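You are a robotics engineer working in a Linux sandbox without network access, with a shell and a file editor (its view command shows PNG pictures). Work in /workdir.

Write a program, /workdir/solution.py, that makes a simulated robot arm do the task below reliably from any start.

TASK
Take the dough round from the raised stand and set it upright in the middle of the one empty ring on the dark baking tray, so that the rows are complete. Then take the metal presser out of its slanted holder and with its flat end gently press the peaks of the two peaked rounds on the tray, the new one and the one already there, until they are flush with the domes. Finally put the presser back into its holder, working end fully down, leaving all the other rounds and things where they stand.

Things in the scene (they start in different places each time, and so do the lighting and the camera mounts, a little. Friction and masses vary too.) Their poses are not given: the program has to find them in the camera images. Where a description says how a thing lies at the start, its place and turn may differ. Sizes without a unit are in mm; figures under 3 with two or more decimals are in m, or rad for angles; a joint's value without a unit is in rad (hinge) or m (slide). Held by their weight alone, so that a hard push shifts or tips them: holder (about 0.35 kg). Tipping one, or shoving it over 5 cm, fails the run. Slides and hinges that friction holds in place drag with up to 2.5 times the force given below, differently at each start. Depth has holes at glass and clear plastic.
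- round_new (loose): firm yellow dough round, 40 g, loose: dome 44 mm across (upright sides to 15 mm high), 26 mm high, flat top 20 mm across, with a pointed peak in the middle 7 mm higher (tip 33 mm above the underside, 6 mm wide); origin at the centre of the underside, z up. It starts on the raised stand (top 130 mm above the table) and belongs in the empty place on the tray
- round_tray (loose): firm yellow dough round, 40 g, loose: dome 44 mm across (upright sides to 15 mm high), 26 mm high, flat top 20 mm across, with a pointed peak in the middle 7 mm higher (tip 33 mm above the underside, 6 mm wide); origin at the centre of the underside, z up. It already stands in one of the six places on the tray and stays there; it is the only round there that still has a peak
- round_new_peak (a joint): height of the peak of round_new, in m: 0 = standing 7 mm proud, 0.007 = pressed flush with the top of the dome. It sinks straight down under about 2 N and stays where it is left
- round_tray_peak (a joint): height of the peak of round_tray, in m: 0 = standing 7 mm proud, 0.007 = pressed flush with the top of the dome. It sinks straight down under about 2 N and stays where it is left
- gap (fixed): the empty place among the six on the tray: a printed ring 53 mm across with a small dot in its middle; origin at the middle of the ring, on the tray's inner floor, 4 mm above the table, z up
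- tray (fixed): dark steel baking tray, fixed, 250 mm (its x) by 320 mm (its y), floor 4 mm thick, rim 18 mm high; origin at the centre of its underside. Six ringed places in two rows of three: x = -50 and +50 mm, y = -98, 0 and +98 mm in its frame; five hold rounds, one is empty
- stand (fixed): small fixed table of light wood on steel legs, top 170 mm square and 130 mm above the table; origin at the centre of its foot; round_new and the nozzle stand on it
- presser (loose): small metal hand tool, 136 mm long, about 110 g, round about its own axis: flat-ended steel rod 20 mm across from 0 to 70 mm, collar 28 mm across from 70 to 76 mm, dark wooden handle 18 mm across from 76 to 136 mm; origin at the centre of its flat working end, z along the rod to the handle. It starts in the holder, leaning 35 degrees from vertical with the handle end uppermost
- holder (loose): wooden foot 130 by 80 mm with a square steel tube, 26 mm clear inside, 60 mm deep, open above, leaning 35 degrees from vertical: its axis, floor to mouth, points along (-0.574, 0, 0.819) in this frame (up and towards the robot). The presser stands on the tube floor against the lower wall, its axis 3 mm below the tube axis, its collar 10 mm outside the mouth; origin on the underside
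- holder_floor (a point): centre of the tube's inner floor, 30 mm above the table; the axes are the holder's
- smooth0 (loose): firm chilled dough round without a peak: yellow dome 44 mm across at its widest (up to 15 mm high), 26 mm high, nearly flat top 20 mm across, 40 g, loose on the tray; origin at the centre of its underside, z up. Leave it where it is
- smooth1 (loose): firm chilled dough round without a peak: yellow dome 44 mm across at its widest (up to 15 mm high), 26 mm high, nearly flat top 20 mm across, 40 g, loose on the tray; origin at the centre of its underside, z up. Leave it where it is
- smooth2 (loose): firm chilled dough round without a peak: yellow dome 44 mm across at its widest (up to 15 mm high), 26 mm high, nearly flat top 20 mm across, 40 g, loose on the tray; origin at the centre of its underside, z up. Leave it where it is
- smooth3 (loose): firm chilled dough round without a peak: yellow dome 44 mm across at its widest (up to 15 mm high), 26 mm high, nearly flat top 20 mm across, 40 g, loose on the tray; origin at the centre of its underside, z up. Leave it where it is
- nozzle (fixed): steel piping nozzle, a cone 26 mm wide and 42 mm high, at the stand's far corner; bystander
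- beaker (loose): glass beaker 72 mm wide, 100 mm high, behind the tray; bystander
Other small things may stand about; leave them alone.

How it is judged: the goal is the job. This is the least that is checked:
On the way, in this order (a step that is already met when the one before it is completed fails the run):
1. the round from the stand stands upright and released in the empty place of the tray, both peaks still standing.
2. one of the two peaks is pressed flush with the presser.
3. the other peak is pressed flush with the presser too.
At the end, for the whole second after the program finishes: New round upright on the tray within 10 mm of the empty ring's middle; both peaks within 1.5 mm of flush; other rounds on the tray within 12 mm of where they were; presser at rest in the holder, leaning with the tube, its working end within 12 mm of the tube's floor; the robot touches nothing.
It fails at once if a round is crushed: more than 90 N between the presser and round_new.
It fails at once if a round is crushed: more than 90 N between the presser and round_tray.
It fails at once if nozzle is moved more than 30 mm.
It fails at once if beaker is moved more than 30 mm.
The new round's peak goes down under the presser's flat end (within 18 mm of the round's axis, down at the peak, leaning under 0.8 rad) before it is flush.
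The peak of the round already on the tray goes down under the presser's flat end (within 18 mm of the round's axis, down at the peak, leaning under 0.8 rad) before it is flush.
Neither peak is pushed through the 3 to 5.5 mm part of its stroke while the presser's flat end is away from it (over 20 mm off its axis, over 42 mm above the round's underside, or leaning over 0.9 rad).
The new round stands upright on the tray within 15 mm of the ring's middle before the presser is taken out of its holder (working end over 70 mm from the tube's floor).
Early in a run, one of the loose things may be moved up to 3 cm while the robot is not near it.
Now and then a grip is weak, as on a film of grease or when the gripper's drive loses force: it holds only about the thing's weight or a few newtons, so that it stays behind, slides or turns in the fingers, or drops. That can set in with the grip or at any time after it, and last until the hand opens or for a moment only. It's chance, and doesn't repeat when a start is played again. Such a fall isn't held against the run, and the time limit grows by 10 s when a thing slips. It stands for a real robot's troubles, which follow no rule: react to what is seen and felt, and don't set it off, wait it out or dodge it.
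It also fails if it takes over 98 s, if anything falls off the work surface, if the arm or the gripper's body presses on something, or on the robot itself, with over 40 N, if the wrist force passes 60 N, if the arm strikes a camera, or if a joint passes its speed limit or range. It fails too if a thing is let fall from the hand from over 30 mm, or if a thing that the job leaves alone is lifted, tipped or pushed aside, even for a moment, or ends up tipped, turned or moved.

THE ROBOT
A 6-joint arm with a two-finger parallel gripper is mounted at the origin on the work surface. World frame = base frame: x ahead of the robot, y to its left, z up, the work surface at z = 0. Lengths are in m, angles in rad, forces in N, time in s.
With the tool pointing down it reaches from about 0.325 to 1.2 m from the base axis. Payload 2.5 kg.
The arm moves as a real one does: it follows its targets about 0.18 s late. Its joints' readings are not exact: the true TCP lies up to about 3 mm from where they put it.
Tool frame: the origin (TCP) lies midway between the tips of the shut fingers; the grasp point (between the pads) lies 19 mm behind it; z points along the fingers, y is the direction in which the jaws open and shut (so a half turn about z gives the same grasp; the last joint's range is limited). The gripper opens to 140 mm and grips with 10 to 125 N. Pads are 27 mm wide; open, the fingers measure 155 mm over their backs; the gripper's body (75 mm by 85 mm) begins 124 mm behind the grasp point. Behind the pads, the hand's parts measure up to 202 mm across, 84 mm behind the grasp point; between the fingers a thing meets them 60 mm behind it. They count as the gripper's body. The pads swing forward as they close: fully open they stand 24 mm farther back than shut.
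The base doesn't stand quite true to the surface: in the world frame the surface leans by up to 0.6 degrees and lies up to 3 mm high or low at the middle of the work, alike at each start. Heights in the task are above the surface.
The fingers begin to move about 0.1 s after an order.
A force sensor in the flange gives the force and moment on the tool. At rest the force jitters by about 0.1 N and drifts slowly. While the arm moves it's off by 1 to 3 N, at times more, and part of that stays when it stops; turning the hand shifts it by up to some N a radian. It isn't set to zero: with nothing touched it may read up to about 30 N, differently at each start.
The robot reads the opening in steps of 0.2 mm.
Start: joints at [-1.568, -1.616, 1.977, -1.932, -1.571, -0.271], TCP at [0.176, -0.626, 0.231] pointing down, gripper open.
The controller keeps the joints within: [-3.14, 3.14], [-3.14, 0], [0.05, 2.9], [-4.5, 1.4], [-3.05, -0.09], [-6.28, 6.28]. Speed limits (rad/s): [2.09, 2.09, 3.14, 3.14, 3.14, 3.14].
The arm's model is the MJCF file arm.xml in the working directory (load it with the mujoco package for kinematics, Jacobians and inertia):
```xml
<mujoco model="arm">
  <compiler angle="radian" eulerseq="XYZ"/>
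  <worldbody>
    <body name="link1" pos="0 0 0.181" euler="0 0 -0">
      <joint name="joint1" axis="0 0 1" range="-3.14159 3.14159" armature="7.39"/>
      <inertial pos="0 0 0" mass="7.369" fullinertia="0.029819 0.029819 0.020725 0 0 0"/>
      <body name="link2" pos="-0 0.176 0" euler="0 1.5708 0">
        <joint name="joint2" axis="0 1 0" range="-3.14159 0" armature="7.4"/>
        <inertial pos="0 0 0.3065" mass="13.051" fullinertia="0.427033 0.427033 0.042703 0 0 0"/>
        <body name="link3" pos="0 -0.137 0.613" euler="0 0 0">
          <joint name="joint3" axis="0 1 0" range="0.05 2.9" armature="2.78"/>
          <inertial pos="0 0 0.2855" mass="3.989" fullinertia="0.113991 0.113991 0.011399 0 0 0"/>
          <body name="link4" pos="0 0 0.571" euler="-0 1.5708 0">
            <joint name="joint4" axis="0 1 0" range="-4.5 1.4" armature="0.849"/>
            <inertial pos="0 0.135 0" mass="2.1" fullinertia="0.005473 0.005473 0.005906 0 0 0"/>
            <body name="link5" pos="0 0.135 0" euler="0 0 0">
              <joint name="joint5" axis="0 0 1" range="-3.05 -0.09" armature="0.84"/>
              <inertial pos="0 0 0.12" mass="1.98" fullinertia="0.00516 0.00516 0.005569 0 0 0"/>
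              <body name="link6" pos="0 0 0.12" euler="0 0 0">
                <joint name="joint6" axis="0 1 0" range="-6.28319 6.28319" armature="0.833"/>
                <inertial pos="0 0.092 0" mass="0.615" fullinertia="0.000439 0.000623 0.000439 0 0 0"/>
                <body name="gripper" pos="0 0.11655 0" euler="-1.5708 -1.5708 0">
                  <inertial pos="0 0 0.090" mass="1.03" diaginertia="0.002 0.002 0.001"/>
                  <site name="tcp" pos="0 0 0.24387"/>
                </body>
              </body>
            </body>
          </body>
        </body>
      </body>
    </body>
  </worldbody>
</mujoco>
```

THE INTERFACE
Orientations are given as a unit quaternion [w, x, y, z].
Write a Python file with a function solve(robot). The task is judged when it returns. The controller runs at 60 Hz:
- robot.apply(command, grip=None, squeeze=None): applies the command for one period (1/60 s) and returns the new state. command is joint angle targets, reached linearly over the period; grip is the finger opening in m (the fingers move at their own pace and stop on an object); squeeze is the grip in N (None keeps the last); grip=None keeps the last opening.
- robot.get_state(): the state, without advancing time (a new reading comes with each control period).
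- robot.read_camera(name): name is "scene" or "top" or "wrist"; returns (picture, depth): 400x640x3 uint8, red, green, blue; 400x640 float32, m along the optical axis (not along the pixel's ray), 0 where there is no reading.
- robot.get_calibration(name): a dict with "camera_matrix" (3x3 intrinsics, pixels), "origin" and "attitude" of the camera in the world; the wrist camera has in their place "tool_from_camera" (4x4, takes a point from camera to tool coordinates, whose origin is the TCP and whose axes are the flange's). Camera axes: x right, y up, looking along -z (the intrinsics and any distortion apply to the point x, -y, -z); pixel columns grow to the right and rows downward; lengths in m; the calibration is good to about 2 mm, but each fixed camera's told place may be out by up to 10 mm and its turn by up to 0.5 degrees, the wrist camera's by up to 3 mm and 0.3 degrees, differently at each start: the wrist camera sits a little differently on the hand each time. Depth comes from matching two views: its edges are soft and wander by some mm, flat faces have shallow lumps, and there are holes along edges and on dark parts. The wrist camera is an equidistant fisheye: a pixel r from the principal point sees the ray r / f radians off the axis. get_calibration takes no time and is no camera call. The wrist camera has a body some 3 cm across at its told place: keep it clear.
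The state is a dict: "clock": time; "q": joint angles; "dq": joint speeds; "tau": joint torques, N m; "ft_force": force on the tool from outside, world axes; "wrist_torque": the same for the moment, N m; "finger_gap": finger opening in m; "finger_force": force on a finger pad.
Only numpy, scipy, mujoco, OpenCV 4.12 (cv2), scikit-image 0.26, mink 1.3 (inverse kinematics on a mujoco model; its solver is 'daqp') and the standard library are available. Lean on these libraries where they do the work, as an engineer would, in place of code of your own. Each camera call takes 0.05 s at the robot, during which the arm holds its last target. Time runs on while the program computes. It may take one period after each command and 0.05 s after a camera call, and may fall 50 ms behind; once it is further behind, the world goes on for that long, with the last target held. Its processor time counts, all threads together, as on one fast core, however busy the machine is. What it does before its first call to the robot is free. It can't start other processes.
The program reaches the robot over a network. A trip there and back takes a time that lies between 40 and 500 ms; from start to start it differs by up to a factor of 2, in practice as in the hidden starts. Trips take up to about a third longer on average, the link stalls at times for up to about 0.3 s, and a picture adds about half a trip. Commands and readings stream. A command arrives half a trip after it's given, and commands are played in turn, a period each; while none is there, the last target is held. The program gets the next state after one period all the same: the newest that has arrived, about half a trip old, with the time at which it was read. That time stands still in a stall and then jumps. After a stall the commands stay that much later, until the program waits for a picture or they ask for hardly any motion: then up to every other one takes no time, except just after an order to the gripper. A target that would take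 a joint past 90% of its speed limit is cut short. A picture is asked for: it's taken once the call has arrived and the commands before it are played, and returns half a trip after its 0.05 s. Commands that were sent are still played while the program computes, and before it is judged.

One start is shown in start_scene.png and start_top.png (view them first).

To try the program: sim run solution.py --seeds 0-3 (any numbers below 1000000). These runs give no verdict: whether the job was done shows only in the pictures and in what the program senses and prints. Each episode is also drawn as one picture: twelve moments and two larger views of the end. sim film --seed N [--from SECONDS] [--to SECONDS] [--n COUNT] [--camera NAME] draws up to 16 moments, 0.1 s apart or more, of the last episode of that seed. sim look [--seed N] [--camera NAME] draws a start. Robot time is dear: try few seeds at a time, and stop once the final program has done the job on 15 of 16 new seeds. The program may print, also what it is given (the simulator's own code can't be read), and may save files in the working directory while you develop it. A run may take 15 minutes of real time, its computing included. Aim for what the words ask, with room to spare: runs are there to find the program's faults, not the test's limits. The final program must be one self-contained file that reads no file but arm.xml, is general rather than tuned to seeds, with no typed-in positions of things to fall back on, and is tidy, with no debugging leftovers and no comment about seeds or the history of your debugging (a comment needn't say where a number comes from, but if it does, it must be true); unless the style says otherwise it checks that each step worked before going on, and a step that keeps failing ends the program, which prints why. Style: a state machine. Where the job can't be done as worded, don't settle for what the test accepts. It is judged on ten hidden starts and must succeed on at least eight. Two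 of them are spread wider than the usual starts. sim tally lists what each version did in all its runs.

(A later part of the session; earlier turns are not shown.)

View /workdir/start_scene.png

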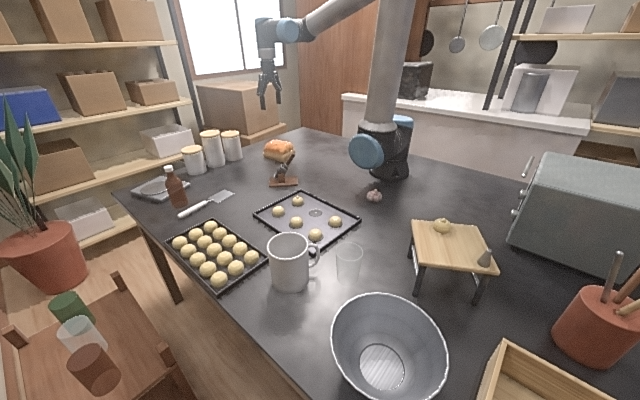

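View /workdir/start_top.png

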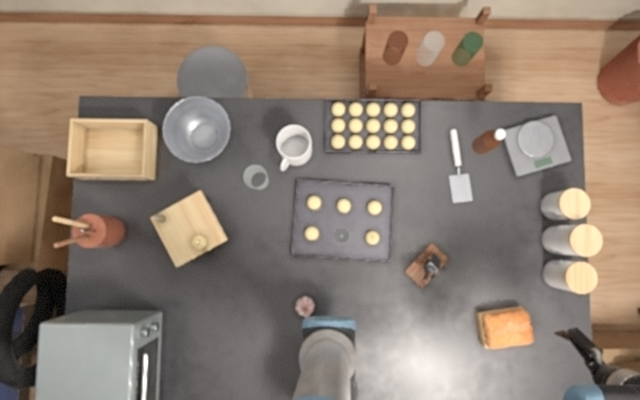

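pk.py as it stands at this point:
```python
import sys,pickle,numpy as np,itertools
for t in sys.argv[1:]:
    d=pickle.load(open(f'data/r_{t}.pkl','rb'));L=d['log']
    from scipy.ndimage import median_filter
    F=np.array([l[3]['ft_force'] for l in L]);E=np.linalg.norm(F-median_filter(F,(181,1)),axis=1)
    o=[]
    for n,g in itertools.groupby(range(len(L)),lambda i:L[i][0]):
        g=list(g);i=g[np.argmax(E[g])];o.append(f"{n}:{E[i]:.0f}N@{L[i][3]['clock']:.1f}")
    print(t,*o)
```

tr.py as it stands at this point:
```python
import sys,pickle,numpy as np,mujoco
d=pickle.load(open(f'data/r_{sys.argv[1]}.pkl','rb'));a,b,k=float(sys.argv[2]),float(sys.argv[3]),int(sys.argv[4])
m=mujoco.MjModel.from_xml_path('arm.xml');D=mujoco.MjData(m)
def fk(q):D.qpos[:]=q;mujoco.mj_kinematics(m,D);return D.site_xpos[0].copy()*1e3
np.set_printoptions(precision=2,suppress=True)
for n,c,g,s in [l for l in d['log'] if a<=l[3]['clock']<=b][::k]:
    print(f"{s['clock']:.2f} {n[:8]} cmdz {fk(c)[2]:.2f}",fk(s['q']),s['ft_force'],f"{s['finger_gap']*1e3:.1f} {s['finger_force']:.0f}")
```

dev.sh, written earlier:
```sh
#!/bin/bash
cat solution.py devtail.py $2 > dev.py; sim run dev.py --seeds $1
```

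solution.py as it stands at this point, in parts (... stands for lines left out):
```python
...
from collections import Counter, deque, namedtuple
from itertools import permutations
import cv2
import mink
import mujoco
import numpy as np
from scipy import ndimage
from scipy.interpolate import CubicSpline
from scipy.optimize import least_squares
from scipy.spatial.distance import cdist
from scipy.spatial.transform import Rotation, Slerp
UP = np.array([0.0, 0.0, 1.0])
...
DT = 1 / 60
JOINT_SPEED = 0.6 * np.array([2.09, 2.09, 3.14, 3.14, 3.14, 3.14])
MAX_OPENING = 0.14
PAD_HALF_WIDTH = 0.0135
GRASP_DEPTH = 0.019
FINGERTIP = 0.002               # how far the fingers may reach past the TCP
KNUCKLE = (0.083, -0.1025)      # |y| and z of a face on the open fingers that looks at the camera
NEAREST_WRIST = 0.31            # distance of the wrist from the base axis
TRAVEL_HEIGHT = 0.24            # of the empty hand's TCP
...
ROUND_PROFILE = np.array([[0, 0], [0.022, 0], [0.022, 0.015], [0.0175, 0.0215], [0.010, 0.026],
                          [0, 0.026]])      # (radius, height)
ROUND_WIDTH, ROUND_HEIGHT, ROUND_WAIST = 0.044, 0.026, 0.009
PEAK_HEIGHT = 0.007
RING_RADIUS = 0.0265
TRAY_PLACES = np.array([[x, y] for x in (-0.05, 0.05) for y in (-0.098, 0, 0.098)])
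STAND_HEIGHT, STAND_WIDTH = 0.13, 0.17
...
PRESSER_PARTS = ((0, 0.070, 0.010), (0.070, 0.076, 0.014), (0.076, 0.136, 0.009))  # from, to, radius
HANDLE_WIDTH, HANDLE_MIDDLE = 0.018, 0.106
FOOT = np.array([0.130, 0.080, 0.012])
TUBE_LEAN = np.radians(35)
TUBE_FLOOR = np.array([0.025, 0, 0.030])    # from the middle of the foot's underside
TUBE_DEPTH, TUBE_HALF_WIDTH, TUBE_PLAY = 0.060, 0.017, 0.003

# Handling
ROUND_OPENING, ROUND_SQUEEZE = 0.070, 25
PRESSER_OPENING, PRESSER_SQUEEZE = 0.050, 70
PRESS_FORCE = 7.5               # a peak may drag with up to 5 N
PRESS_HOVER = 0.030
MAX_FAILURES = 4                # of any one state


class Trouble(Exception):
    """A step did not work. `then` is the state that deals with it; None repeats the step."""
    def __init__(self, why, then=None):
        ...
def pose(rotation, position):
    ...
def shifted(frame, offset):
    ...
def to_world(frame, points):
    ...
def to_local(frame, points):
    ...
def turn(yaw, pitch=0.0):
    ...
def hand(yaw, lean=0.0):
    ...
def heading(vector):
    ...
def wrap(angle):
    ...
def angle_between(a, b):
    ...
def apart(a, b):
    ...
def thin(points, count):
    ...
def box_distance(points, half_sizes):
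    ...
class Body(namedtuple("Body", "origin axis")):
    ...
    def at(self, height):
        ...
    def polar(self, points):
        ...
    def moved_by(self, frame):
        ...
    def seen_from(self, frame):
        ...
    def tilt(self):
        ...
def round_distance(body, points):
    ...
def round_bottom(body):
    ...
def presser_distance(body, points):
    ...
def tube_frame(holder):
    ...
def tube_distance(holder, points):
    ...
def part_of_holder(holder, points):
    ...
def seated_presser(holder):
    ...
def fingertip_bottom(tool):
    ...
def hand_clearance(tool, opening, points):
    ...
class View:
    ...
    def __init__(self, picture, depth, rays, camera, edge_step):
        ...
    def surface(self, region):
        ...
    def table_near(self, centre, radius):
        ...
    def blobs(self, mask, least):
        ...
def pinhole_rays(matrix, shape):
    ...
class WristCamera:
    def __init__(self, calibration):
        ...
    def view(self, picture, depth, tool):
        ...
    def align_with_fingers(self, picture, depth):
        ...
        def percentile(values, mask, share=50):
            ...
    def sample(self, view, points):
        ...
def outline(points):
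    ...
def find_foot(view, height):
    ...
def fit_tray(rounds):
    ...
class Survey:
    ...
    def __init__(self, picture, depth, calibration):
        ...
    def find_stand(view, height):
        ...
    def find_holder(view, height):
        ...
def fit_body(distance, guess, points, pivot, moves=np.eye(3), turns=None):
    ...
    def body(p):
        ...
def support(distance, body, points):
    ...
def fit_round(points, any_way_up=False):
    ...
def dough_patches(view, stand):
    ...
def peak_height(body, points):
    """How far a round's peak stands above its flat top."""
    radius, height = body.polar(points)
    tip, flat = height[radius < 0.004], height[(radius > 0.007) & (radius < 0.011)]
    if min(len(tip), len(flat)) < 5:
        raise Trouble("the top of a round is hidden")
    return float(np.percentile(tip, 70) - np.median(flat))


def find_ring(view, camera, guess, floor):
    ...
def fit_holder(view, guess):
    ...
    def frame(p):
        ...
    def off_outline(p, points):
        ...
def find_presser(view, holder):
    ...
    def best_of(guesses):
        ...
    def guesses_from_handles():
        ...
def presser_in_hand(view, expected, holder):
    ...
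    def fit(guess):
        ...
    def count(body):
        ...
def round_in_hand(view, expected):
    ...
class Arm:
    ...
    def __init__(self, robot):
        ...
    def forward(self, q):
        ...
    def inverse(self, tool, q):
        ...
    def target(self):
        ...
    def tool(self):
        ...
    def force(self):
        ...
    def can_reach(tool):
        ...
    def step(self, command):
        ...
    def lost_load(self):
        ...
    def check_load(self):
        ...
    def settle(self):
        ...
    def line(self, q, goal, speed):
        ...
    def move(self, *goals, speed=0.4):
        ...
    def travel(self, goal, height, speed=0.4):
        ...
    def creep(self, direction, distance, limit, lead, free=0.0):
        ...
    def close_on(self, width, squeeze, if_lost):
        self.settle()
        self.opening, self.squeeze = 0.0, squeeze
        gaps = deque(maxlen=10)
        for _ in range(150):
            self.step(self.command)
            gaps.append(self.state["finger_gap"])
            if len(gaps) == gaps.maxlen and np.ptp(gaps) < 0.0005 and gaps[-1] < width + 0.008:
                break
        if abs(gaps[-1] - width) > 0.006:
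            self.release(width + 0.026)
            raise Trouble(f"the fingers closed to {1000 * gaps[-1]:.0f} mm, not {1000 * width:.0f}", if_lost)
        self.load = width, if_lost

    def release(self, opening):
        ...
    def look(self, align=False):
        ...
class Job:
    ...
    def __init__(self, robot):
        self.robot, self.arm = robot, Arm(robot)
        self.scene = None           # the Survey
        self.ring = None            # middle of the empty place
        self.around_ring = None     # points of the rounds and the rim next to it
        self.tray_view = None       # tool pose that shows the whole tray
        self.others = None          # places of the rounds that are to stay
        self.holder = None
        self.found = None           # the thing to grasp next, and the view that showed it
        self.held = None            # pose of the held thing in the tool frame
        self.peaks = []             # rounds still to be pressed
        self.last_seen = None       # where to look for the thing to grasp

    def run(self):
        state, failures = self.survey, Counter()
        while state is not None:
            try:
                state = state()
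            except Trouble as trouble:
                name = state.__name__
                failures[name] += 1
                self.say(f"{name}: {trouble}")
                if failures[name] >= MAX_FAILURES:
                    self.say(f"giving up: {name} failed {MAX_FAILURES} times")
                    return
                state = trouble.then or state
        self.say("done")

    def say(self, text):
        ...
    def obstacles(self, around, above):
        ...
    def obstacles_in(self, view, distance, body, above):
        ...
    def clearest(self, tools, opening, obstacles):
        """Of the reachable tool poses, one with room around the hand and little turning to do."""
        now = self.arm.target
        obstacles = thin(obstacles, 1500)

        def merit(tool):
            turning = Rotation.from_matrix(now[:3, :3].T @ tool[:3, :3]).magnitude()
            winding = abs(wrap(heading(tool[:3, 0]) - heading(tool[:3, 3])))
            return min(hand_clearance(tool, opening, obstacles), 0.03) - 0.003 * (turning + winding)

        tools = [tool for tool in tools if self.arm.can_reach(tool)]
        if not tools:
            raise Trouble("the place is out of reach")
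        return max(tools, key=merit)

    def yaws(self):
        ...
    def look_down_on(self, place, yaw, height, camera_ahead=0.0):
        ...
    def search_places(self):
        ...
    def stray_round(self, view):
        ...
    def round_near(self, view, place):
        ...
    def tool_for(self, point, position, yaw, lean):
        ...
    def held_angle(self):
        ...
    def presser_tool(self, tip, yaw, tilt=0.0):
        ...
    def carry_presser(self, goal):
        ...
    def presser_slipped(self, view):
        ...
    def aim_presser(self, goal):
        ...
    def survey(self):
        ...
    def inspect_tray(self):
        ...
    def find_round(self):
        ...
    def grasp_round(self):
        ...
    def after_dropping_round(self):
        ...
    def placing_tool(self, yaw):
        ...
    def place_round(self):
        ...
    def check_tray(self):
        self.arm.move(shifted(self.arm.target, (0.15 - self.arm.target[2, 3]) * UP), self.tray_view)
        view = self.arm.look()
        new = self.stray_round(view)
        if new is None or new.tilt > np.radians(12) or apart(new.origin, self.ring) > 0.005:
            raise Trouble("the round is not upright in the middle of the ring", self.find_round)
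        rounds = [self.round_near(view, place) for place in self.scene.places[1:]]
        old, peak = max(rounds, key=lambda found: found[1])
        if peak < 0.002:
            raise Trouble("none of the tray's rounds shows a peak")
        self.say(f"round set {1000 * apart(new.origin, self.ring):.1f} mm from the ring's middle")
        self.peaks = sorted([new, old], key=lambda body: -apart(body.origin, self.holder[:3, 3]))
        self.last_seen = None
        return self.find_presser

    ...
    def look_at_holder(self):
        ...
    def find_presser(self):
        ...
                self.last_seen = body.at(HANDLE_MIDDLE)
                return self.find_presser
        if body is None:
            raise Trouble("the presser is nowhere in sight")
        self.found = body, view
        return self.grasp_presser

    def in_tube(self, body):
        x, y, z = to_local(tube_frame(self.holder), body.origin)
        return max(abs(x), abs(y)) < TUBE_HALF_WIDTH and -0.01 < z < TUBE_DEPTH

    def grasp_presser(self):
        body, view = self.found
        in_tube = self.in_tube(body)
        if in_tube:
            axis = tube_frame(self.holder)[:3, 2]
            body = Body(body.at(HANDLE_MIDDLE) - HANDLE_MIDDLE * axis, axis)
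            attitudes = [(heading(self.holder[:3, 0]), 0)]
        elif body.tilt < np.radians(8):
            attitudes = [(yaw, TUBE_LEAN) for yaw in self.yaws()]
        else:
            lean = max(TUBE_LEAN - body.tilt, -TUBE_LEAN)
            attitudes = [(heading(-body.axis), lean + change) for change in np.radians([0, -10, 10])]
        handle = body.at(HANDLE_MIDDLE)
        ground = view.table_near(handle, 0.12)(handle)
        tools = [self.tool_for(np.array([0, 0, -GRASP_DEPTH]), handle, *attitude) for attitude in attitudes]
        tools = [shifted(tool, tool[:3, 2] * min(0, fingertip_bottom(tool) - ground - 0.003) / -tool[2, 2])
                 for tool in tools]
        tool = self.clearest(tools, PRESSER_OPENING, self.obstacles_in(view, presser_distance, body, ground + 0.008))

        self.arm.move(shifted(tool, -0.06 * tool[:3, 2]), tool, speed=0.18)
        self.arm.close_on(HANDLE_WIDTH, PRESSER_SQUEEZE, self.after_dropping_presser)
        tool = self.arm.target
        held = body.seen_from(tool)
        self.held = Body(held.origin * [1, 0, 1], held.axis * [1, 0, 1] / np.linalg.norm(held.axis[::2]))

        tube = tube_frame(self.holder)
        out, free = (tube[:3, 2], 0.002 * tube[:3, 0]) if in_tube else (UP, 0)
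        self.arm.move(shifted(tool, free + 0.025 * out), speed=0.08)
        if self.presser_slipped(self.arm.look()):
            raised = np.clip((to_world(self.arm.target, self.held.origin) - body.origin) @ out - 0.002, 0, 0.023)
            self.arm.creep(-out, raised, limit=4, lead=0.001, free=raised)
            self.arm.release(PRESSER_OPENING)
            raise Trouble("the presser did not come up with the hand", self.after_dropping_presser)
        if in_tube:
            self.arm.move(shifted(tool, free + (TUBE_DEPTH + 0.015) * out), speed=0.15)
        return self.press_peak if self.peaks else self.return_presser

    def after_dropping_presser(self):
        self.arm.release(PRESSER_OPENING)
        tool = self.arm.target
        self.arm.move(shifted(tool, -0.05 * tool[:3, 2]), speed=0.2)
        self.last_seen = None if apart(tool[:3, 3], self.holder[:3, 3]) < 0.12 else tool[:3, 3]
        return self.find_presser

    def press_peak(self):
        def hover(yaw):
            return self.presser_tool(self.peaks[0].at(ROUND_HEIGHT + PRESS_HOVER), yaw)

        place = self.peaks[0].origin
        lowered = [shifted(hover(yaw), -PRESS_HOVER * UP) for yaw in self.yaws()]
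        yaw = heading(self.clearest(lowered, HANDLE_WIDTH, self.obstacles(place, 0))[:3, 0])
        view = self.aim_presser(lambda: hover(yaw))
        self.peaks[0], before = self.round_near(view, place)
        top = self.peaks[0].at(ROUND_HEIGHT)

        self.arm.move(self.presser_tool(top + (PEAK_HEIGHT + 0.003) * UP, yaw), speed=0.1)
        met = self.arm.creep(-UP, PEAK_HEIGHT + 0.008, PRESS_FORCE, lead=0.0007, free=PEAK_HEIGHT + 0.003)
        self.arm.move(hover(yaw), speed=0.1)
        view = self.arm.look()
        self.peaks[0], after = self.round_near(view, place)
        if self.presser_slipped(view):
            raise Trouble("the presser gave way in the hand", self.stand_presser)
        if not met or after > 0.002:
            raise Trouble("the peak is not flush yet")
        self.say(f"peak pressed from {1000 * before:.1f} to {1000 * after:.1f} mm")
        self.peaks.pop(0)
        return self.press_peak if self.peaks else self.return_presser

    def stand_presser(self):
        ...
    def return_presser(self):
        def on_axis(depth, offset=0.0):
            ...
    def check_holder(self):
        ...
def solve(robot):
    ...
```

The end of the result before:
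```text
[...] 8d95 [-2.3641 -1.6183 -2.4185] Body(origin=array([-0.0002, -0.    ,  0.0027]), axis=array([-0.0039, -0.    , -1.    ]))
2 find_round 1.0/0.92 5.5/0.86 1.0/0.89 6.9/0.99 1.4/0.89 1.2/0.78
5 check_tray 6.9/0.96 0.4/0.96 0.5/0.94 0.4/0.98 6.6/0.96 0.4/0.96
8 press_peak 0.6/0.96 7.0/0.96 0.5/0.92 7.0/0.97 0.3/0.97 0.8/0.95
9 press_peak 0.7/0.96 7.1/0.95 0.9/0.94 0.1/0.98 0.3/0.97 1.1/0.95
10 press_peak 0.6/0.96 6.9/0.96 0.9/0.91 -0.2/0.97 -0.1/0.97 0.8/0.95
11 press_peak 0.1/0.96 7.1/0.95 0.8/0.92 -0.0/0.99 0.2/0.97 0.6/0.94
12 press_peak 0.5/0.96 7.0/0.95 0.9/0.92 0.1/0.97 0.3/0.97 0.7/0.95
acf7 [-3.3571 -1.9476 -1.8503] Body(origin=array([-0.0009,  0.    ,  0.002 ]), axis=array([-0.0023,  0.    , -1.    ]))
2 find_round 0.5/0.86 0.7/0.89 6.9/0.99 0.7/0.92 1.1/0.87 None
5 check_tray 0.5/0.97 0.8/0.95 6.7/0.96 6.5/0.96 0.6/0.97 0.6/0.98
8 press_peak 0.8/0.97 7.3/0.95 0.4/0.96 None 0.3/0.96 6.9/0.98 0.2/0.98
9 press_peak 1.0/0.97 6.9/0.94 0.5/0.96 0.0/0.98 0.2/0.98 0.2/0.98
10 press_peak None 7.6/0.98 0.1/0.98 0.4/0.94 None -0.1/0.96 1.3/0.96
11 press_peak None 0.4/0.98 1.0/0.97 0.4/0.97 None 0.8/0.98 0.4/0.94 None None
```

```bash
cd /workdir; sed -i 's/if peak < 0.002:/if peak < 0.003:/' solution.py; ./dev.sh 4-7 | tee out.txt; python pk.py $(grep -oP 'tag \K\w+' out.txt)
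```

```text
seed 4: ran (50.72 s, 0.91 s of it while the program computed)
  peaks (forces smoothed over 0.04 s; joint_speed as a share of its limit): {'wrist_N': 14.64, 'joint_speed': 0.57}
  printed:
    tag 0714
     17.8 s  round set 1.4 mm from the ring's middle
     31.9 s  peak pressed from 6.8 to 0.1 mm
     38.4 s  peak pressed from 7.0 to 0.5 mm
     49.1 s  presser back, -0.3 mm above the tube's floor
     49.1 s  done
    survey@0.0 inspect_tray@0.0 find_round@4.5 grasp_round@7.1 place_round@10.3 check_tray@15.5 find_presser@17.8 grasp_presser@20.4 press_peak@24.6 press_peak@31.9 return_presser@38.4 check_holder@46.6
    held 34.7/60.4,68.1 34.8/60.7,68.1 34.7/60.4,68.1 34.6/60.4,68.2 34.8/60.4,68.0 34.6/60.4,68.2
    creep place_r:-1.2mm,-0.0N press_p:HIT10.2mm,8.3N press_p:HIT10.2mm,8.1N return_:-9.7mm,-0.4N return_:-49.8mm,0.5N
seed 5: ran (53.43 s, 0.72 s of it while the program computed)
  peaks (forces smoothed over 0.04 s; joint_speed as a share of its limit): {'wrist_N': 15.56, 'joint_speed': 0.57}
  printed:
    tag 6635
     18.5 s  round set 0.6 mm from the ring's middle
     33.1 s  peak pressed from 7.0 to 0.2 mm
     40.1 s  peak pressed from 7.6 to 0.6 mm
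     51.8 s  presser back, 0.9 mm above the tube's floor
     51.8 s  done
    survey@0.0 inspect_tray@0.0 find_round@4.3 grasp_round@7.1 place_round@10.8 check_tray@16.7 find_presser@18.5 grasp_presser@21.2 press_peak@25.8 press_peak@33.1 return_presser@40.1 check_holder@49.2
    held 34.8/60.5,67.7 35.0/60.8,67.6 34.8/60.5,67.8 34.7/60.5,67.8 34.8/60.5,67.8 34.8/60.5,67.5
    creep place_r:-1.2mm,-0.1N press_p:HIT9.5mm,8.4N press_p:HIT9.3mm,7.8N return_:-9.7mm,-0.0N return_:-49.7mm,-0.0N
seed 6: ran (57.69 s, 0.88 s of it while the program computed)
  peaks (forces smoothed over 0.04 s; joint_speed as a share of its limit): {'wrist_N': 15.48, 'joint_speed': 0.56}
  printed:
    tag 4f03
     20.1 s  round set 0.7 mm from the ring's middle
     36.0 s  peak pressed from 7.1 to 1.0 mm
     43.3 s  peak pressed from 7.1 to 0.8 mm
     56.1 s  presser back, -0.3 mm above the tube's floor
     56.1 s  done
    survey@0.0 inspect_tray@0.0 find_round@4.8 grasp_round@7.8 place_round@11.4 check_tray@17.6 find_presser@20.1 grasp_presser@22.9 press_peak@27.4 press_peak@36.0 return_presser@43.3 check_holder@53.4
    held 34.5/60.6,68.6 34.5/60.7,68.8 34.6/60.8,68.6 34.6/60.7,68.5 34.6/60.8,68.5 34.5/60.6,68.7
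    creep place_r:-1.2mm,0.2N press_p:HIT10.8mm,8.2N press_p:HIT10.5mm,8.6N return_:-9.7mm,0.0N return_:-49.7mm,0.4N
seed 7: ran (51.36 s, 0.83 s of it while the program computed)
  peaks (forces smoothed over 0.04 s; joint_speed as a share of its limit): {'wrist_N': 13.73, 'joint_speed': 0.55}
  printed:
    tag 8fc7
     18.0 s  round set 0.1 mm from the ring's middle
     32.2 s  peak pressed from 6.3 to 0.4 mm
     38.4 s  peak pressed from 7.0 to 0.3 mm
     49.8 s  presser back, 0.0 mm above the tube's floor
     49.8 s  done
    survey@0.0 inspect_tray@0.0 find_round@4.8 grasp_round@7.2 place_round@10.5 check_tray@16.1 find_presser@18.0 grasp_presser@20.6 press_peak@24.8 press_peak@32.2 return_presser@38.4 check_holder@47.4
    held 33.9/58.9,69.3 32.9/56.7,71.1 33.0/56.9,71.1 32.9/56.7,71.0 33.0/56.9,71.3 33.0/56.7,71.1
    creep place_r:-1.2mm,0.2N press_p:HIT10.1mm,8.7N press_p:HIT10.0mm,8.3N return_:-9.8mm,0.3N return_:-49.8mm,-0.6N
seed 4 drawn, picture: /workdir/pics/film_13_4.png
seed 5 drawn, picture: /workdir/pics/film_13_5.png
seed 6 drawn, picture: /workdir/pics/film_13_6.png
seed 7 drawn, picture: /workdir/pics/film_13_7.png
4 run
0714 inspect_tray:5N@3.6 find_round:4N@5.7 grasp_round:5N@8.9 place_round:4N@11.9 check_tray:4N@16.0 find_presser:5N@19.3 grasp_presser:7N@22.5 press_peak:15N@30.8 return_presser:5N@39.6 check_holder:4N@48.0
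6635 inspect_tray:5N@3.3 find_round:4N@4.9 grasp_round:25N@9.1 place_round:4N@13.2 check_tray:4N@17.6 find_presser:6N@19.6 grasp_presser:7N@23.5 press_peak:14N@31.8 return_presser:4N@41.6 check_holder:4N@50.3
4f03 inspect_tray:4N@2.7 find_round:4N@6.1 grasp_round:7N@9.8 place_round:4N@12.9 check_tray:4N@18.2 find_presser:5N@21.3 grasp_presser:12N@25.1 press_peak:14N@42.1 return_presser:5N@44.5 check_holder:3N@54.6
8fc7 inspect_tray:5N@1.8 find_round:4N@6.2 grasp_round:5N@9.1 place_round:6N@11.9 check_tray:4N@17.2 find_presser:5N@18.9 grasp_presser:8N@22.6 press_peak:12N@31.0 return_presser:5N@40.0 check_holder:3N@48.5
```

```bash
cd /workdir; python tr.py 6635 8.6 9.6 2; echo; python tr.py 8fc7 22.3 27 6
```

```text
8.60 grasp_ro cmdz 133.47 [504.72 313.05 133.84] [  1.1  -13.5   -1.97] 70.0 0
8.62 grasp_ro cmdz 133.47 [504.74 313.05 133.75] [  1.25 -13.8   -2.25] 70.0 0
8.66 grasp_ro cmdz 133.47 [504.75 313.05 133.65] [  0.76 -13.83  -2.25] 70.0 0
8.68 grasp_ro cmdz 133.47 [504.76 313.05 133.62] [  1.41 -14.03  -1.8 ] 70.0 0
8.70 grasp_ro cmdz 133.47 [504.76 313.05 133.58] [  1.54 -13.81  -1.94] 70.0 0
8.73 grasp_ro cmdz 133.47 [504.77 313.07 133.55] [  1.12 -14.05  -2.08] 70.0 0
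8.79 grasp_ro cmdz 133.47 [504.79 313.05 133.51] [  1.12 -14.25  -1.87] 70.0 0
8.82 grasp_ro cmdz 133.47 [504.77 313.06 133.49] [  0.97 -14.21  -1.95] 70.0 0
8.84 grasp_ro cmdz 133.47 [504.78 313.07 133.49] [  1.07 -14.1   -2.01] 70.0 0
8.88 grasp_ro cmdz 133.47 [504.78 313.06 133.48] [  1.02 -13.78  -1.66] 70.0 0
8.91 grasp_ro cmdz 133.47 [504.79 313.07 133.49] [  0.82 -14.18  -1.94] 70.0 0
8.96 grasp_ro cmdz 133.47 [504.77 313.07 133.47] [  0.83 -14.01  -1.6 ] 70.0 0
8.99 grasp_ro cmdz 133.47 [504.79 313.06 133.47] [  1.05 -14.31  -1.76] 69.2 0
9.02 grasp_ro cmdz 133.47 [504.79 313.06 133.47] [  1.03 -14.1   -2.06] 64.1 0
9.05 grasp_ro cmdz 133.47 [504.79 313.06 133.47] [  1.26 -14.05  -2.17] 56.0 0
9.09 grasp_ro cmdz 133.47 [504.79 313.06 133.47] [  0.95 -13.93  -2.08] 45.6 0
9.12 grasp_ro cmdz 133.47 [504.98 313.12 133.67] [  1.35 -13.4    0.04] 41.9 25
9.16 grasp_ro cmdz 133.47 [505.01 313.14 133.71] [  1.16 -13.5    0.44] 41.9 25
9.19 grasp_ro cmdz 133.47 [505.01 313.14 133.7 ] [  1.49 -13.81   0.81] 41.9 25
9.22 grasp_ro cmdz 133.47 [505.01 313.14 133.71] [  1.39 -13.46   0.41] 41.9 25
9.23 grasp_ro cmdz 133.47 [505.01 313.14 133.7 ] [  1.15 -13.92   0.63] 41.9 25
9.27 grasp_ro cmdz 133.53 [505.01 313.14 133.7 ] [  1.55 -13.57   0.82] 41.9 25
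9.28 grasp_ro cmdz 133.88 [505.02 313.14 133.72] [  1.25 -14.11   0.05] 41.9 25
9.28 grasp_ro cmdz 134.69 [505.02 313.14 133.72] [  1.25 -14.11   0.05] 41.9 25
9.28 grasp_ro cmdz 136.04 [505.02 313.14 133.72] [  1.25 -14.11   0.05] 41.9 25
9.43 grasp_ro cmdz 137.87 [504.84 313.07 133.53] [  1.06 -13.95  -1.78] 43.3 3
9.47 grasp_ro cmdz 140.11 [504.81 313.07 133.5 ] [  1.3  -13.45  -1.77] 43.3 2
9.49 grasp_ro cmdz 142.58 [504.82 313.07 133.5 ] [  1.21 -13.98  -1.26] 43.5 2
9.53 grasp_ro cmdz 145.12 [504.8  313.07 133.49] [  0.99 -14.06  -1.52] 43.5 2
9.55 grasp_ro cmdz 147.54 [504.8  313.08 133.49] [  0.8  -13.74  -1.68] 43.5 2
9.58 grasp_ro cmdz 149.67 [504.81 313.06 133.5 ] [  0.68 -14.01  -1.67] 43.5 2

22.31 grasp_pr cmdz 91.71 [ 480.89 -223.36   91.76] [ 1.12 -7.68  1.27] 50.0 0
22.41 grasp_pr cmdz 91.71 [ 480.89 -223.36   91.72] [ 1.13 -7.64  1.24] 50.0 0
22.51 grasp_pr cmdz 91.71 [ 480.9  -223.37   91.72] [ 0.73 -7.67  1.06] 42.1 0
22.59 grasp_pr cmdz 91.71 [ 480.9  -223.37   91.71] [ 1.16 -7.48  0.94] 21.5 0
22.70 grasp_pr cmdz 91.71 [ 481.03 -223.47   91.91] [ 0.5  -6.57  4.6 ] 15.3 68
22.78 grasp_pr cmdz 91.71 [ 481.02 -223.47   91.9 ] [ 0.4  -6.43  4.85] 15.3 68
22.88 grasp_pr cmdz 92.81 [ 481.03 -223.48   91.86] [ 1.89 -6.95  2.05] 15.5 65
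23.01 grasp_pr cmdz 96.91 [ 480.96 -223.41   91.76] [ 1.69 -8.12  0.64] 16.5 31
23.06 grasp_pr cmdz 103.18 [ 480.96 -223.41   91.77] [ 1.46 -7.64  0.45] 16.5 31
23.20 grasp_pr cmdz 109.19 [ 480.3  -223.14   92.74] [ 2.12 -7.22 -0.04] 16.5 31
23.31 grasp_pr cmdz 112.68 [ 478.66 -222.42   95.5 ] [ 1.03 -7.96 -1.12] 16.5 31
23.38 grasp_pr cmdz 113.33 [ 476.8  -221.66   98.86] [ 0.74 -7.56 -0.74] 16.5 31
23.49 grasp_pr cmdz 113.33 [ 473.64 -220.4   104.86] [ 1.03 -7.18 -0.61] 16.5 31
23.61 grasp_pr cmdz 113.33 [ 470.91 -219.31  110.08] [ 1.54 -7.64  0.42] 16.5 31
23.70 grasp_pr cmdz 113.33 [ 469.82 -218.87  112.11] [ 1.19 -7.55  0.03] 16.5 31
23.80 grasp_pr cmdz 113.33 [ 469.34 -218.66  112.92] [ 1.66 -7.66 -0.36] 16.5 31
24.18 grasp_pr cmdz 113.34 [ 469.11 -218.55  113.28] [ 1.52 -8.   -0.25] 16.5 31
24.28 grasp_pr cmdz 115.25 [ 469.11 -218.56  113.29] [ 1.67 -7.91 -0.29] 16.5 31
24.39 grasp_pr cmdz 122.51 [ 469.12 -218.55  113.3 ] [ 1.6  -7.81 -0.19] 16.5 31
24.48 grasp_pr cmdz 133.87 [ 468.99 -218.51  113.4 ] [ 1.7  -8.02 -0.68] 16.5 31
24.57 grasp_pr cmdz 145.21 [ 468.1  -218.13  114.66] [ 1.83 -8.09 -0.71] 16.5 31
24.67 grasp_pr cmdz 152.42 [ 464.83 -216.8   119.58] [ 1.29 -8.65 -0.53] 16.5 30
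24.77 grasp_pr cmdz 154.29 [ 458.61 -214.32  129.31] [ 1.35 -7.41  0.31] 16.5 30
24.89 press_pe cmdz 156.52 [ 451.15 -211.36  141.12] [ 0.63 -7.97 -0.22] 16.5 30
24.98 press_pe cmdz 170.67 [ 447.02 -209.67  147.65] [ 0.82 -7.13  0.68] 16.5 30
25.08 press_pe cmdz 193.17 [ 444.06 -208.43  152.32] [ 0.88 -7.76 -0.59] 15.1 72
25.18 press_pe cmdz 210.92 [ 442.84 -207.81  156.74] [ 0.23 -7.33 -1.66] 15.1 72
25.28 press_pe cmdz 215.96 [ 442.46 -207.62  167.64] [ 0.99 -7.74 -1.18] 15.1 72
25.39 press_pe cmdz 215.97 [ 442.63 -207.84  184.72] [ 1.83 -8.81 -0.14] 15.1 72
25.49 press_pe cmdz 215.96 [ 442.82 -207.25  200.79] [ 1.45 -8.72  0.56] 15.1 72
25.56 press_pe cmdz 215.96 [ 443.01 -204.99  208.28] [ 0.8  -9.49  1.01] 15.1 72
25.68 press_pe cmdz 215.96 [ 443.5  -191.91  214.07] [ 1.86 -9.54  1.02] 15.1 72
25.77 press_pe cmdz 215.96 [ 444.37 -174.85  215.06] [-0.87 -9.34  0.76] 15.1 72
25.88 press_pe cmdz 215.96 [ 446.49 -138.96  215.44] [ 0.38 -8.67 -1.33] 15.1 72
25.99 press_pe cmdz 215.96 [449.15 -94.66 215.51] [ 0.47 -7.96 -1.02] 15.1 72
26.08 press_pe cmdz 215.96 [451.59 -51.58 215.6 ] [ 1.4  -9.45  0.12] 15.1 72
26.19 press_pe cmdz 215.96 [454.32   1.97 215.76] [ 0.41 -8.69 -1.3 ] 15.1 72
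26.28 press_pe cmdz 215.96 [456.23  46.04 215.93] [-1.36 -7.89 -0.17] 15.1 72
26.39 press_pe cmdz 211.52 [457.89  92.51 216.02] [ 1.   -5.11  0.83] 15.1 72
26.47 press_pe cmdz 194.24 [458.65 119.15 216.  ] [ 2.09 -5.58 -1.21] 15.1 72
26.57 press_pe cmdz 170.46 [459.28 147.69 215.85] [ 3.3  -5.57 -1.07] 15.1 72
26.68 press_pe cmdz 152.99 [459.76 164.16 213.12] [ 1.63 -6.12  2.21] 15.1 72
26.77 press_pe cmdz 148.36 [460.08 170.43 203.58] [ 0.57 -6.5   1.83] 15.1 72
26.88 press_pe cmdz 148.35 [460.07 173.06 183.75] [ 1.68 -8.12  1.38] 15.1 72
26.98 press_pe cmdz 148.35 [459.66 173.78 165.25] [ 0.39 -8.04 -2.33] 15.1 72
```

```bash
cd /workdir; cat > ff.py <<'E'
import sys,pickle,numpy as np,itertools
for t in sys.argv[1:]:
    L=pickle.load(open(f'data/r_{t}.pkl','rb'))['log'];o=[]
    def key(l):
        s=l[3]
        if l[2]>0 or s['finger_gap']>.046:return 'open'
        if s['finger_gap']<.007:return 'EMPTY'
        return 'ok' if s['finger_force']>(18 if s['finger_gap']>.035 else 55) else 'WEAK'
    for k,g in itertools.groupby(L,key):
        g=list(g)
        if k!='open' and len(g)>8:o.append(f"{k}[{g[0][3]['clock']:.1f}-{g[-1][3]['clock']:.1f} {np.median([l[3]['finger_force'] for l in g]):.0f}N]")
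    print(t,*o)
E
python ff.py 0626 8a26 4630 8d95 acf7 0714 6635 4f03 8fc7; ./dev.sh 8-11 | tee out.txt; python ff.py $(grep -oP 'tag \K\w+' out.txt)
```

```text
0626 ok[10.6-17.8 25N] ok[25.7-65.6 68N]
8a26 ok[10.7-18.4 25N] ok[28.8-59.4 68N]
4630 ok[9.0-15.7 25N] ok[23.2-46.5 68N]
8d95 ok[9.8-16.5 25N] ok[24.7-35.7 68N]
acf7 ok[10.6-17.9 25N] WEAK[25.9-26.0 0N] ok[26.0-53.2 68N]
0714 ok[8.9-15.1 25N] ok[22.5-46.2 68N]
6635 ok[9.1-9.3 25N] WEAK[9.4-9.8 2N] ok[9.8-16.2 29N] ok[23.5-48.7 68N]
4f03 ok[9.8-17.0 25N] ok[25.1-52.9 68N]
8fc7 ok[9.1-15.7 25N] WEAK[22.5-22.6 0N] ok[22.6-22.9 68N] WEAK[22.9-25.0 31N] ok[25.0-46.9 73N]
seed 8: ran (56.17 s, 0.73 s of it while the program computed)
  peaks (forces smoothed over 0.04 s; joint_speed as a share of its limit): {'wrist_N': 15.1, 'joint_speed': 0.58}
  printed:
    tag 7d04
     19.8 s  round set 1.9 mm from the ring's middle
     35.2 s  peak pressed from 6.8 to 1.1 mm
     42.7 s  peak pressed from 7.5 to 1.6 mm
     54.5 s  presser back, -0.5 mm above the tube's floor
     54.5 s  done
    survey@0.0 inspect_tray@0.0 find_round@4.3 grasp_round@7.1 place_round@11.6 check_tray@17.0 find_presser@19.8 grasp_presser@22.6 press_peak@26.9 press_peak@35.2 return_presser@42.7 check_holder@51.8
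    held 34.3/60.2,69.2 34.5/60.6,69.0 34.4/60.4,69.2 34.6/60.7,68.9 34.4/60.4,68.9 34.4/60.4,69.0
    creep place_r:-1.2mm,0.2N press_p:HIT11.2mm,8.3N press_p:HIT10.9mm,7.9N return_:-9.7mm,0.5N return_:-49.7mm,-0.3N
seed 9: ran (54.38 s, 0.69 s of it while the program computed)
  peaks (forces smoothed over 0.04 s; joint_speed as a share of its limit): {'wrist_N': 14.1, 'joint_speed': 0.56}
  printed:
    tag 6e89
     18.6 s  round set 0.3 mm from the ring's middle
     34.1 s  peak pressed from 7.0 to 0.9 mm
     41.4 s  peak pressed from 7.2 to 0.2 mm
     52.9 s  presser back, 0.0 mm above the tube's floor
     52.9 s  done
    survey@0.0 inspect_tray@0.0 find_round@4.3 grasp_round@7.0 place_round@10.4 check_tray@16.5 find_presser@18.6 grasp_presser@21.6 press_peak@26.0 press_peak@34.1 return_presser@41.4 check_holder@50.3
    held 34.5/59.9,68.7 34.8/60.2,68.3 34.7/60.1,68.3 34.8/60.4,68.6 34.7/60.0,68.3 34.8/60.1,68.4
    creep place_r:-1.2mm,0.3N press_p:HIT10.2mm,8.1N press_p:HIT10.4mm,8.1N return_:-9.8mm,0.3N return_:-49.7mm,-0.1N
seed 10: ran (55.62 s, 0.85 s of it while the program computed)
  peaks (forces smoothed over 0.04 s; joint_speed as a share of its limit): {'wrist_N': 12.63, 'joint_speed': 0.53}
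  printed:
    tag 427f
     18.8 s  round set 0.6 mm from the ring's middle
     34.7 s  peak pressed from 7.4 to 0.2 mm
     41.6 s  peak pressed from 6.8 to 0.4 mm
     54.0 s  presser back, -0.1 mm above the tube's floor
     54.0 s  done
    survey@0.0 inspect_tray@0.0 find_round@4.4 grasp_round@7.3 place_round@10.7 check_tray@16.7 find_presser@18.8 grasp_presser@21.6 press_peak@26.1 press_peak@34.7 return_presser@41.6 check_holder@51.4
    held 34.3/60.1,68.8 34.4/60.4,68.7 34.6/60.7,68.7 34.4/60.4,68.7 34.5/60.5,68.6 34.5/60.4,68.6
    creep place_r:-1.2mm,0.2N press_p:HIT10.5mm,8.1N press_p:HIT10.6mm,8.0N return_:-9.7mm,0.2N return_:-49.7mm,0.1N
seed 11: ran (53.59 s, 0.61 s of it while the program computed)
  peaks (forces smoothed over 0.04 s; joint_speed as a share of its limit): {'wrist_N': 15.69, 'joint_speed': 0.57}
  printed:
    tag 8923
     18.9 s  round set 1.4 mm from the ring's middle
     33.6 s  peak pressed from 6.7 to 0.4 mm
     40.6 s  peak pressed from 6.3 to 0.3 mm
     52.0 s  presser back, 0.2 mm above the tube's floor
     52.0 s  done
    survey@0.0 inspect_tray@0.0 find_round@4.4 grasp_round@6.8 place_round@10.3 check_tray@16.0 find_presser@18.9 grasp_presser@21.6 press_peak@26.0 press_peak@33.6 return_presser@40.6 check_holder@49.5
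    held 34.6/61.5,70.0 34.6/61.5,70.0 34.7/61.7,69.9 34.8/61.7,69.8 34.8/61.6,69.7 34.8/61.6,69.9
    creep place_r:-1.2mm,0.3N press_p:HIT10.0mm,8.7N press_p:HIT9.7mm,8.1N return_:-9.7mm,-0.2N return_:-49.7mm,0.4N
seed 8 drawn, picture: /workdir/pics/film_17_8.png
seed 9 drawn, picture: /workdir/pics/film_17_9.png
seed 10 drawn, picture: /workdir/pics/film_17_10.png
seed 11 drawn, picture: /workdir/pics/film_17_11.png
4 run
7d04 ok[10.0-16.6 25N] ok[24.7-51.3 68N]
6e89 ok[8.9-9.2 25N] WEAK[9.2-9.4 3N] ok[9.5-16.1 26N] ok[23.8-49.8 68N]
427f ok[9.3-16.3 25N] WEAK[23.7-23.8 0N] ok[23.8-50.9 68N]
8923 ok[8.8-9.9 25N] WEAK[10.3-15.6 8N] WEAK[23.6-23.7 0N] ok[23.8-24.0 68N] WEAK[24.0-24.4 5N] ok[24.4-49.0 72N]
```

```bash
cd /workdir; python - <<'E'
s=open('solution.py').read()
def rep(a,b):
    global s
    assert s.count(a)==1,a
    s=s.replace(a,b)
rep("(radius < 0.011)]","(radius < 0.010)]")
rep("np.percentile(tip, 70) - np.median(flat)","np.median(tip) - np.median(flat)")
a=s.index("    def in_tube(self, body):");b=s.index("        self.arm.close_on(HANDLE_WIDTH")
s=s[:a]+'''    def in_tube(self, body):
        local = body.seen_from(tube_frame(self.holder))
        return np.abs(local.origin[:2]).max() < TUBE_HALF_WIDTH and local.origin[2] < TUBE_DEPTH and local.tilt < 0.3

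    def grasp_outside_tube(self, body, view):
        """Tool pose for the handle of a standing or fallen presser, clear of what lies around it."""
        if body.tilt < np.radians(8):
            options = [(HANDLE_MIDDLE, yaw, TUBE_LEAN) for yaw in self.yaws()]
        else:
            lean = max(TUBE_LEAN - body.tilt, -TUBE_LEAN)
            options = [(HANDLE_MIDDLE + along, heading(-body.axis), lean + change)
                       for along in (0, -0.008, 0.012) for change in np.radians([0, 10])]
        cloud = view.points[view.solid & view.beyond_hand & (apart(view.points, body.at(HANDLE_MIDDLE)) < 0.09)]
        cloud = cloud[presser_distance(body, cloud) > 0.004]
        tools = []
        for along, yaw, lean in options:
            tool = self.tool_for(np.array([0, 0, -GRASP_DEPTH]), body.at(along), yaw, lean)
            x, y, _ = to_local(pose(turn(yaw), tool[:3, 3]), cloud).T
            ground = np.percentile(cloud[(np.abs(x) < 0.022) & (np.abs(y) < NARROW_OPENING / 2 + 0.009), 2], 98)
            tool = shifted(tool, tool[:3, 2] * max(0, ground + 0.002 - fingertip_bottom(tool)) / tool[2, 2])
            if fingertip_bottom(tool) < body.at(along)[2] - 0.002:
                tools.append(tool)
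        if not tools:
            raise Trouble("there is no room for the fingers beside the presser's handle", self.find_presser)
        return self.clearest(tools, NARROW_OPENING, self.obstacles_in(view, presser_distance, body, 0.035))

    def grasp_presser(self):
        body, view = self.found
        tube, in_tube = tube_frame(self.holder), self.in_tube(body)
        if in_tube:
            handle = body.at(HANDLE_MIDDLE)
            body = Body(handle - HANDLE_MIDDLE * tube[:3, 2], tube[:3, 2])
            tool = self.tool_for(np.array([0, 0, -GRASP_DEPTH]), handle, heading(self.holder[:3, 0]), 0)
        else:
            tool = self.grasp_outside_tube(body, view)
            self.arm.opening = NARROW_OPENING

        above = shifted(tool, -0.06 * tool[:3, 2])
        self.arm.move(shifted(above, max(0, 0.15 - above[2, 3]) * UP), above, tool, speed=0.18)
'''+s[b:]
rep('''        self.arm.move(shifted(above, max(0, 0.15 - above[2, 3]) * UP), above, tool, speed=0.18)
''','''        high = [shifted(above, (0.15 - above[2, 3]) * UP)] if above[2, 3] < 0.13 else []
        self.arm.move(*high, above, tool, speed=0.18)
''')
rep('''        tube = tube_frame(self.holder)
        out, free''','''        out, free''')
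rep("PRESS_FORCE =","NARROW_OPENING = 0.034          # for a fallen presser, which may lie close to other things\nPRESS_FORCE =")
rep("self.release(width + 0.026)","self.release(before)")
rep("        self.opening, self.squeeze = 0.0, squeeze\n","        before, self.opening, self.squeeze = self.opening, 0.0, squeeze\n")
rep('''            self.arm.release(PRESSER_OPENING)
            raise Trouble("the presser did not''','''            raise Trouble("the presser did not''')
rep('''    def after_dropping_presser(self):
        self.arm.release(PRESSER_OPENING)''','''    def after_dropping_presser(self):
        self.arm.release(NARROW_OPENING)''')
rep('''        if self.presser_slipped(view):
            raise Trouble("the presser gave way in the hand", self.stand_presser)
        if not met or after > 0.002:
            raise Trouble("the peak is not flush yet")
''','''        gave_way = self.presser_slipped(view)
        if not met or after > 0.002:
            if gave_way and self.failures["press_peak"]:
                raise Trouble("the presser gives way in the hand", self.stand_presser)
            raise Trouble("the peak is not flush yet")
''')
rep("state, failures = self.survey, Counter()","state = self.survey")
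rep("                failures[name] += 1","                self.failures[name] += 1")
rep("if failures[name] >=","if self.failures[name] >=")
rep("        self.scene = None  ","        self.failures = Counter()   # by state\n        self.scene = None  ")
rep('''            raise Trouble("the place is out of reach")''','''            raise Trouble("the place is out of reach")''')
open('solution.py','w').write(s)
E
mk(){ # name state condition gap ticks
cat > hook_$1.py <<E
_h=dict(n=0,t=0)
def _hook(s,grip,squeeze):
    a=s.job.arm
    if _h['n']==0 and s.name=='$2' and a.load is not None:
        p=a.target[:3,3]; j=s.job; _h['t']+=1
        if $3: _h['n']=1; print('INJECT',a.state['clock'],p)
    if 0<_h['n']<=$5:
        _h['n']+=1; return $4,squeeze
    return grip,squeeze
E
cat solution.py devtail.py hook_$1.py > dev_$1.py; }
mk A place_round "apart(p,j.scene.stand)>0.2" 0.052 12
mk B press_peak "apart(p,j.holder[:3,3])>0.2" 0.026 20
mk C return_presser "apart(p,j.holder[:3,3])<0.1" 0.0185 8
declare -f mk > mk.sh
sim run dev_A.py --seeds 3; sim run dev_B.py --seeds 4; sim run dev_C.py --seeds 7
```

```text
seed 3: ran (56.34 s, 0.53 s of it while the program computed)
  peaks (forces smoothed over 0.04 s; joint_speed as a share of its limit): {'wrist_N': 13.46, 'joint_speed': 0.57}
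  printed:
    tag 66b9
    INJECT 10.9083 [0.4926 0.0581 0.195 ]
     11.9 s  place_round: the thing slipped out of the fingers
     25.6 s  round set 1.8 mm from the ring's middle
     38.9 s  peak pressed from 5.8 to 0.4 mm
     44.6 s  peak pressed from 6.3 to 0.5 mm
     54.8 s  presser back, 0.6 mm above the tube's floor
     54.8 s  done
    survey@0.0 inspect_tray@0.0 find_round@3.8 grasp_round@6.2 place_round@9.5 after_dropping_round@11.9 find_round@12.5 grasp_round@14.7 place_round@18.6 check_tray@23.6 find_presser@25.6 grasp_presser@27.9 press_peak@31.9 press_peak@38.9 return_presser@44.6 check_holder@52.5
    held 34.3/59.7,68.0 32.2/55.7,72.1 32.0/55.5,72.5 32.1/55.5,72.2 32.1/55.7,72.2 31.9/55.4,72.4
    creep place_r:-1.2mm,-0.1N press_p:HIT9.8mm,8.7N press_p:HIT9.7mm,8.3N return_:-9.7mm,0.0N return_:-49.9mm,-0.0N
seed 3 drawn, picture: /workdir/pics/film_18_3.png
1 run
seed 4: ran (31.25 s, 0.58 s of it while the program computed)
  peaks (forces smoothed over 0.04 s; joint_speed as a share of its limit): {'wrist_N': 4.01, 'joint_speed': 0.56}
  printed:
    tag 88b2
     17.6 s  round set 1.4 mm from the ring's middle
    INJECT 25.3 [ 0.4688 -0.1626  0.216 ]
     26.4 s  press_peak: the thing slipped out of the fingers
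     29.7 s  grasp_presser: the place is out of reach
     29.7 s  grasp_presser: the place is out of reach
     29.7 s  grasp_presser: the place is out of reach
     29.7 s  grasp_presser: the place is out of reach
     29.7 s  giving up: grasp_presser failed 4 times
    survey@0.0 inspect_tray@0.0 find_round@4.5 grasp_round@7.1 place_round@10.2 check_tray@15.2 find_presser@17.6 grasp_presser@20.2 press_peak@24.4 after_dropping_presser@26.4 find_presser@27.4 grasp_presser@29.7 grasp_presser@29.7 grasp_presser@29.7 grasp_presser@29.7
    held 34.1/58.9,69.4
    creep place_r:-1.2mm,0.2N
seed 4 drawn, picture: /workdir/pics/film_19_4.png
1 run
seed 7: ran (44.77 s, 0.79 s of it while the program computed)
  peaks (forces smoothed over 0.04 s; joint_speed as a share of its limit): {'wrist_N': 14.31, 'joint_speed': 0.56}
  printed:
    tag d57a
     18.1 s  round set 0.3 mm from the ring's middle
     32.3 s  peak pressed from 6.4 to 0.2 mm
     38.8 s  peak pressed from 5.9 to -0.1 mm
    INJECT 40.1417 [ 0.4659 -0.1542  0.2162]
     41.0 s  return_presser: the thing slipped out of the fingers
     43.2 s  grasp_presser: the place is out of reach
     43.2 s  grasp_presser: the place is out of reach
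     43.2 s  grasp_presser: the place is out of reach
     43.2 s  grasp_presser: the place is out of reach
     43.2 s  giving up: grasp_presser failed 4 times
    survey@0.0 inspect_tray@0.0 find_round@4.7 grasp_round@7.3 place_round@10.6 check_tray@16.1 find_presser@18.1 grasp_presser@20.7 press_peak@24.9 press_peak@32.3 return_presser@38.8 after_dropping_presser@41.0 find_presser@41.9 grasp_presser@43.2 grasp_presser@43.2 grasp_presser@43.2 grasp_presser@43.2
    held 34.3/60.1,68.5 34.4/60.2,68.4 34.3/60.2,68.5 34.4/60.1,68.3 34.3/60.1,68.6
    creep place_r:-1.2mm,0.0N press_p:HIT10.3mm,8.3N press_p:HIT10.2mm,8.0N
seed 7 drawn, picture: /workdir/pics/film_20_7.png
1 run
```

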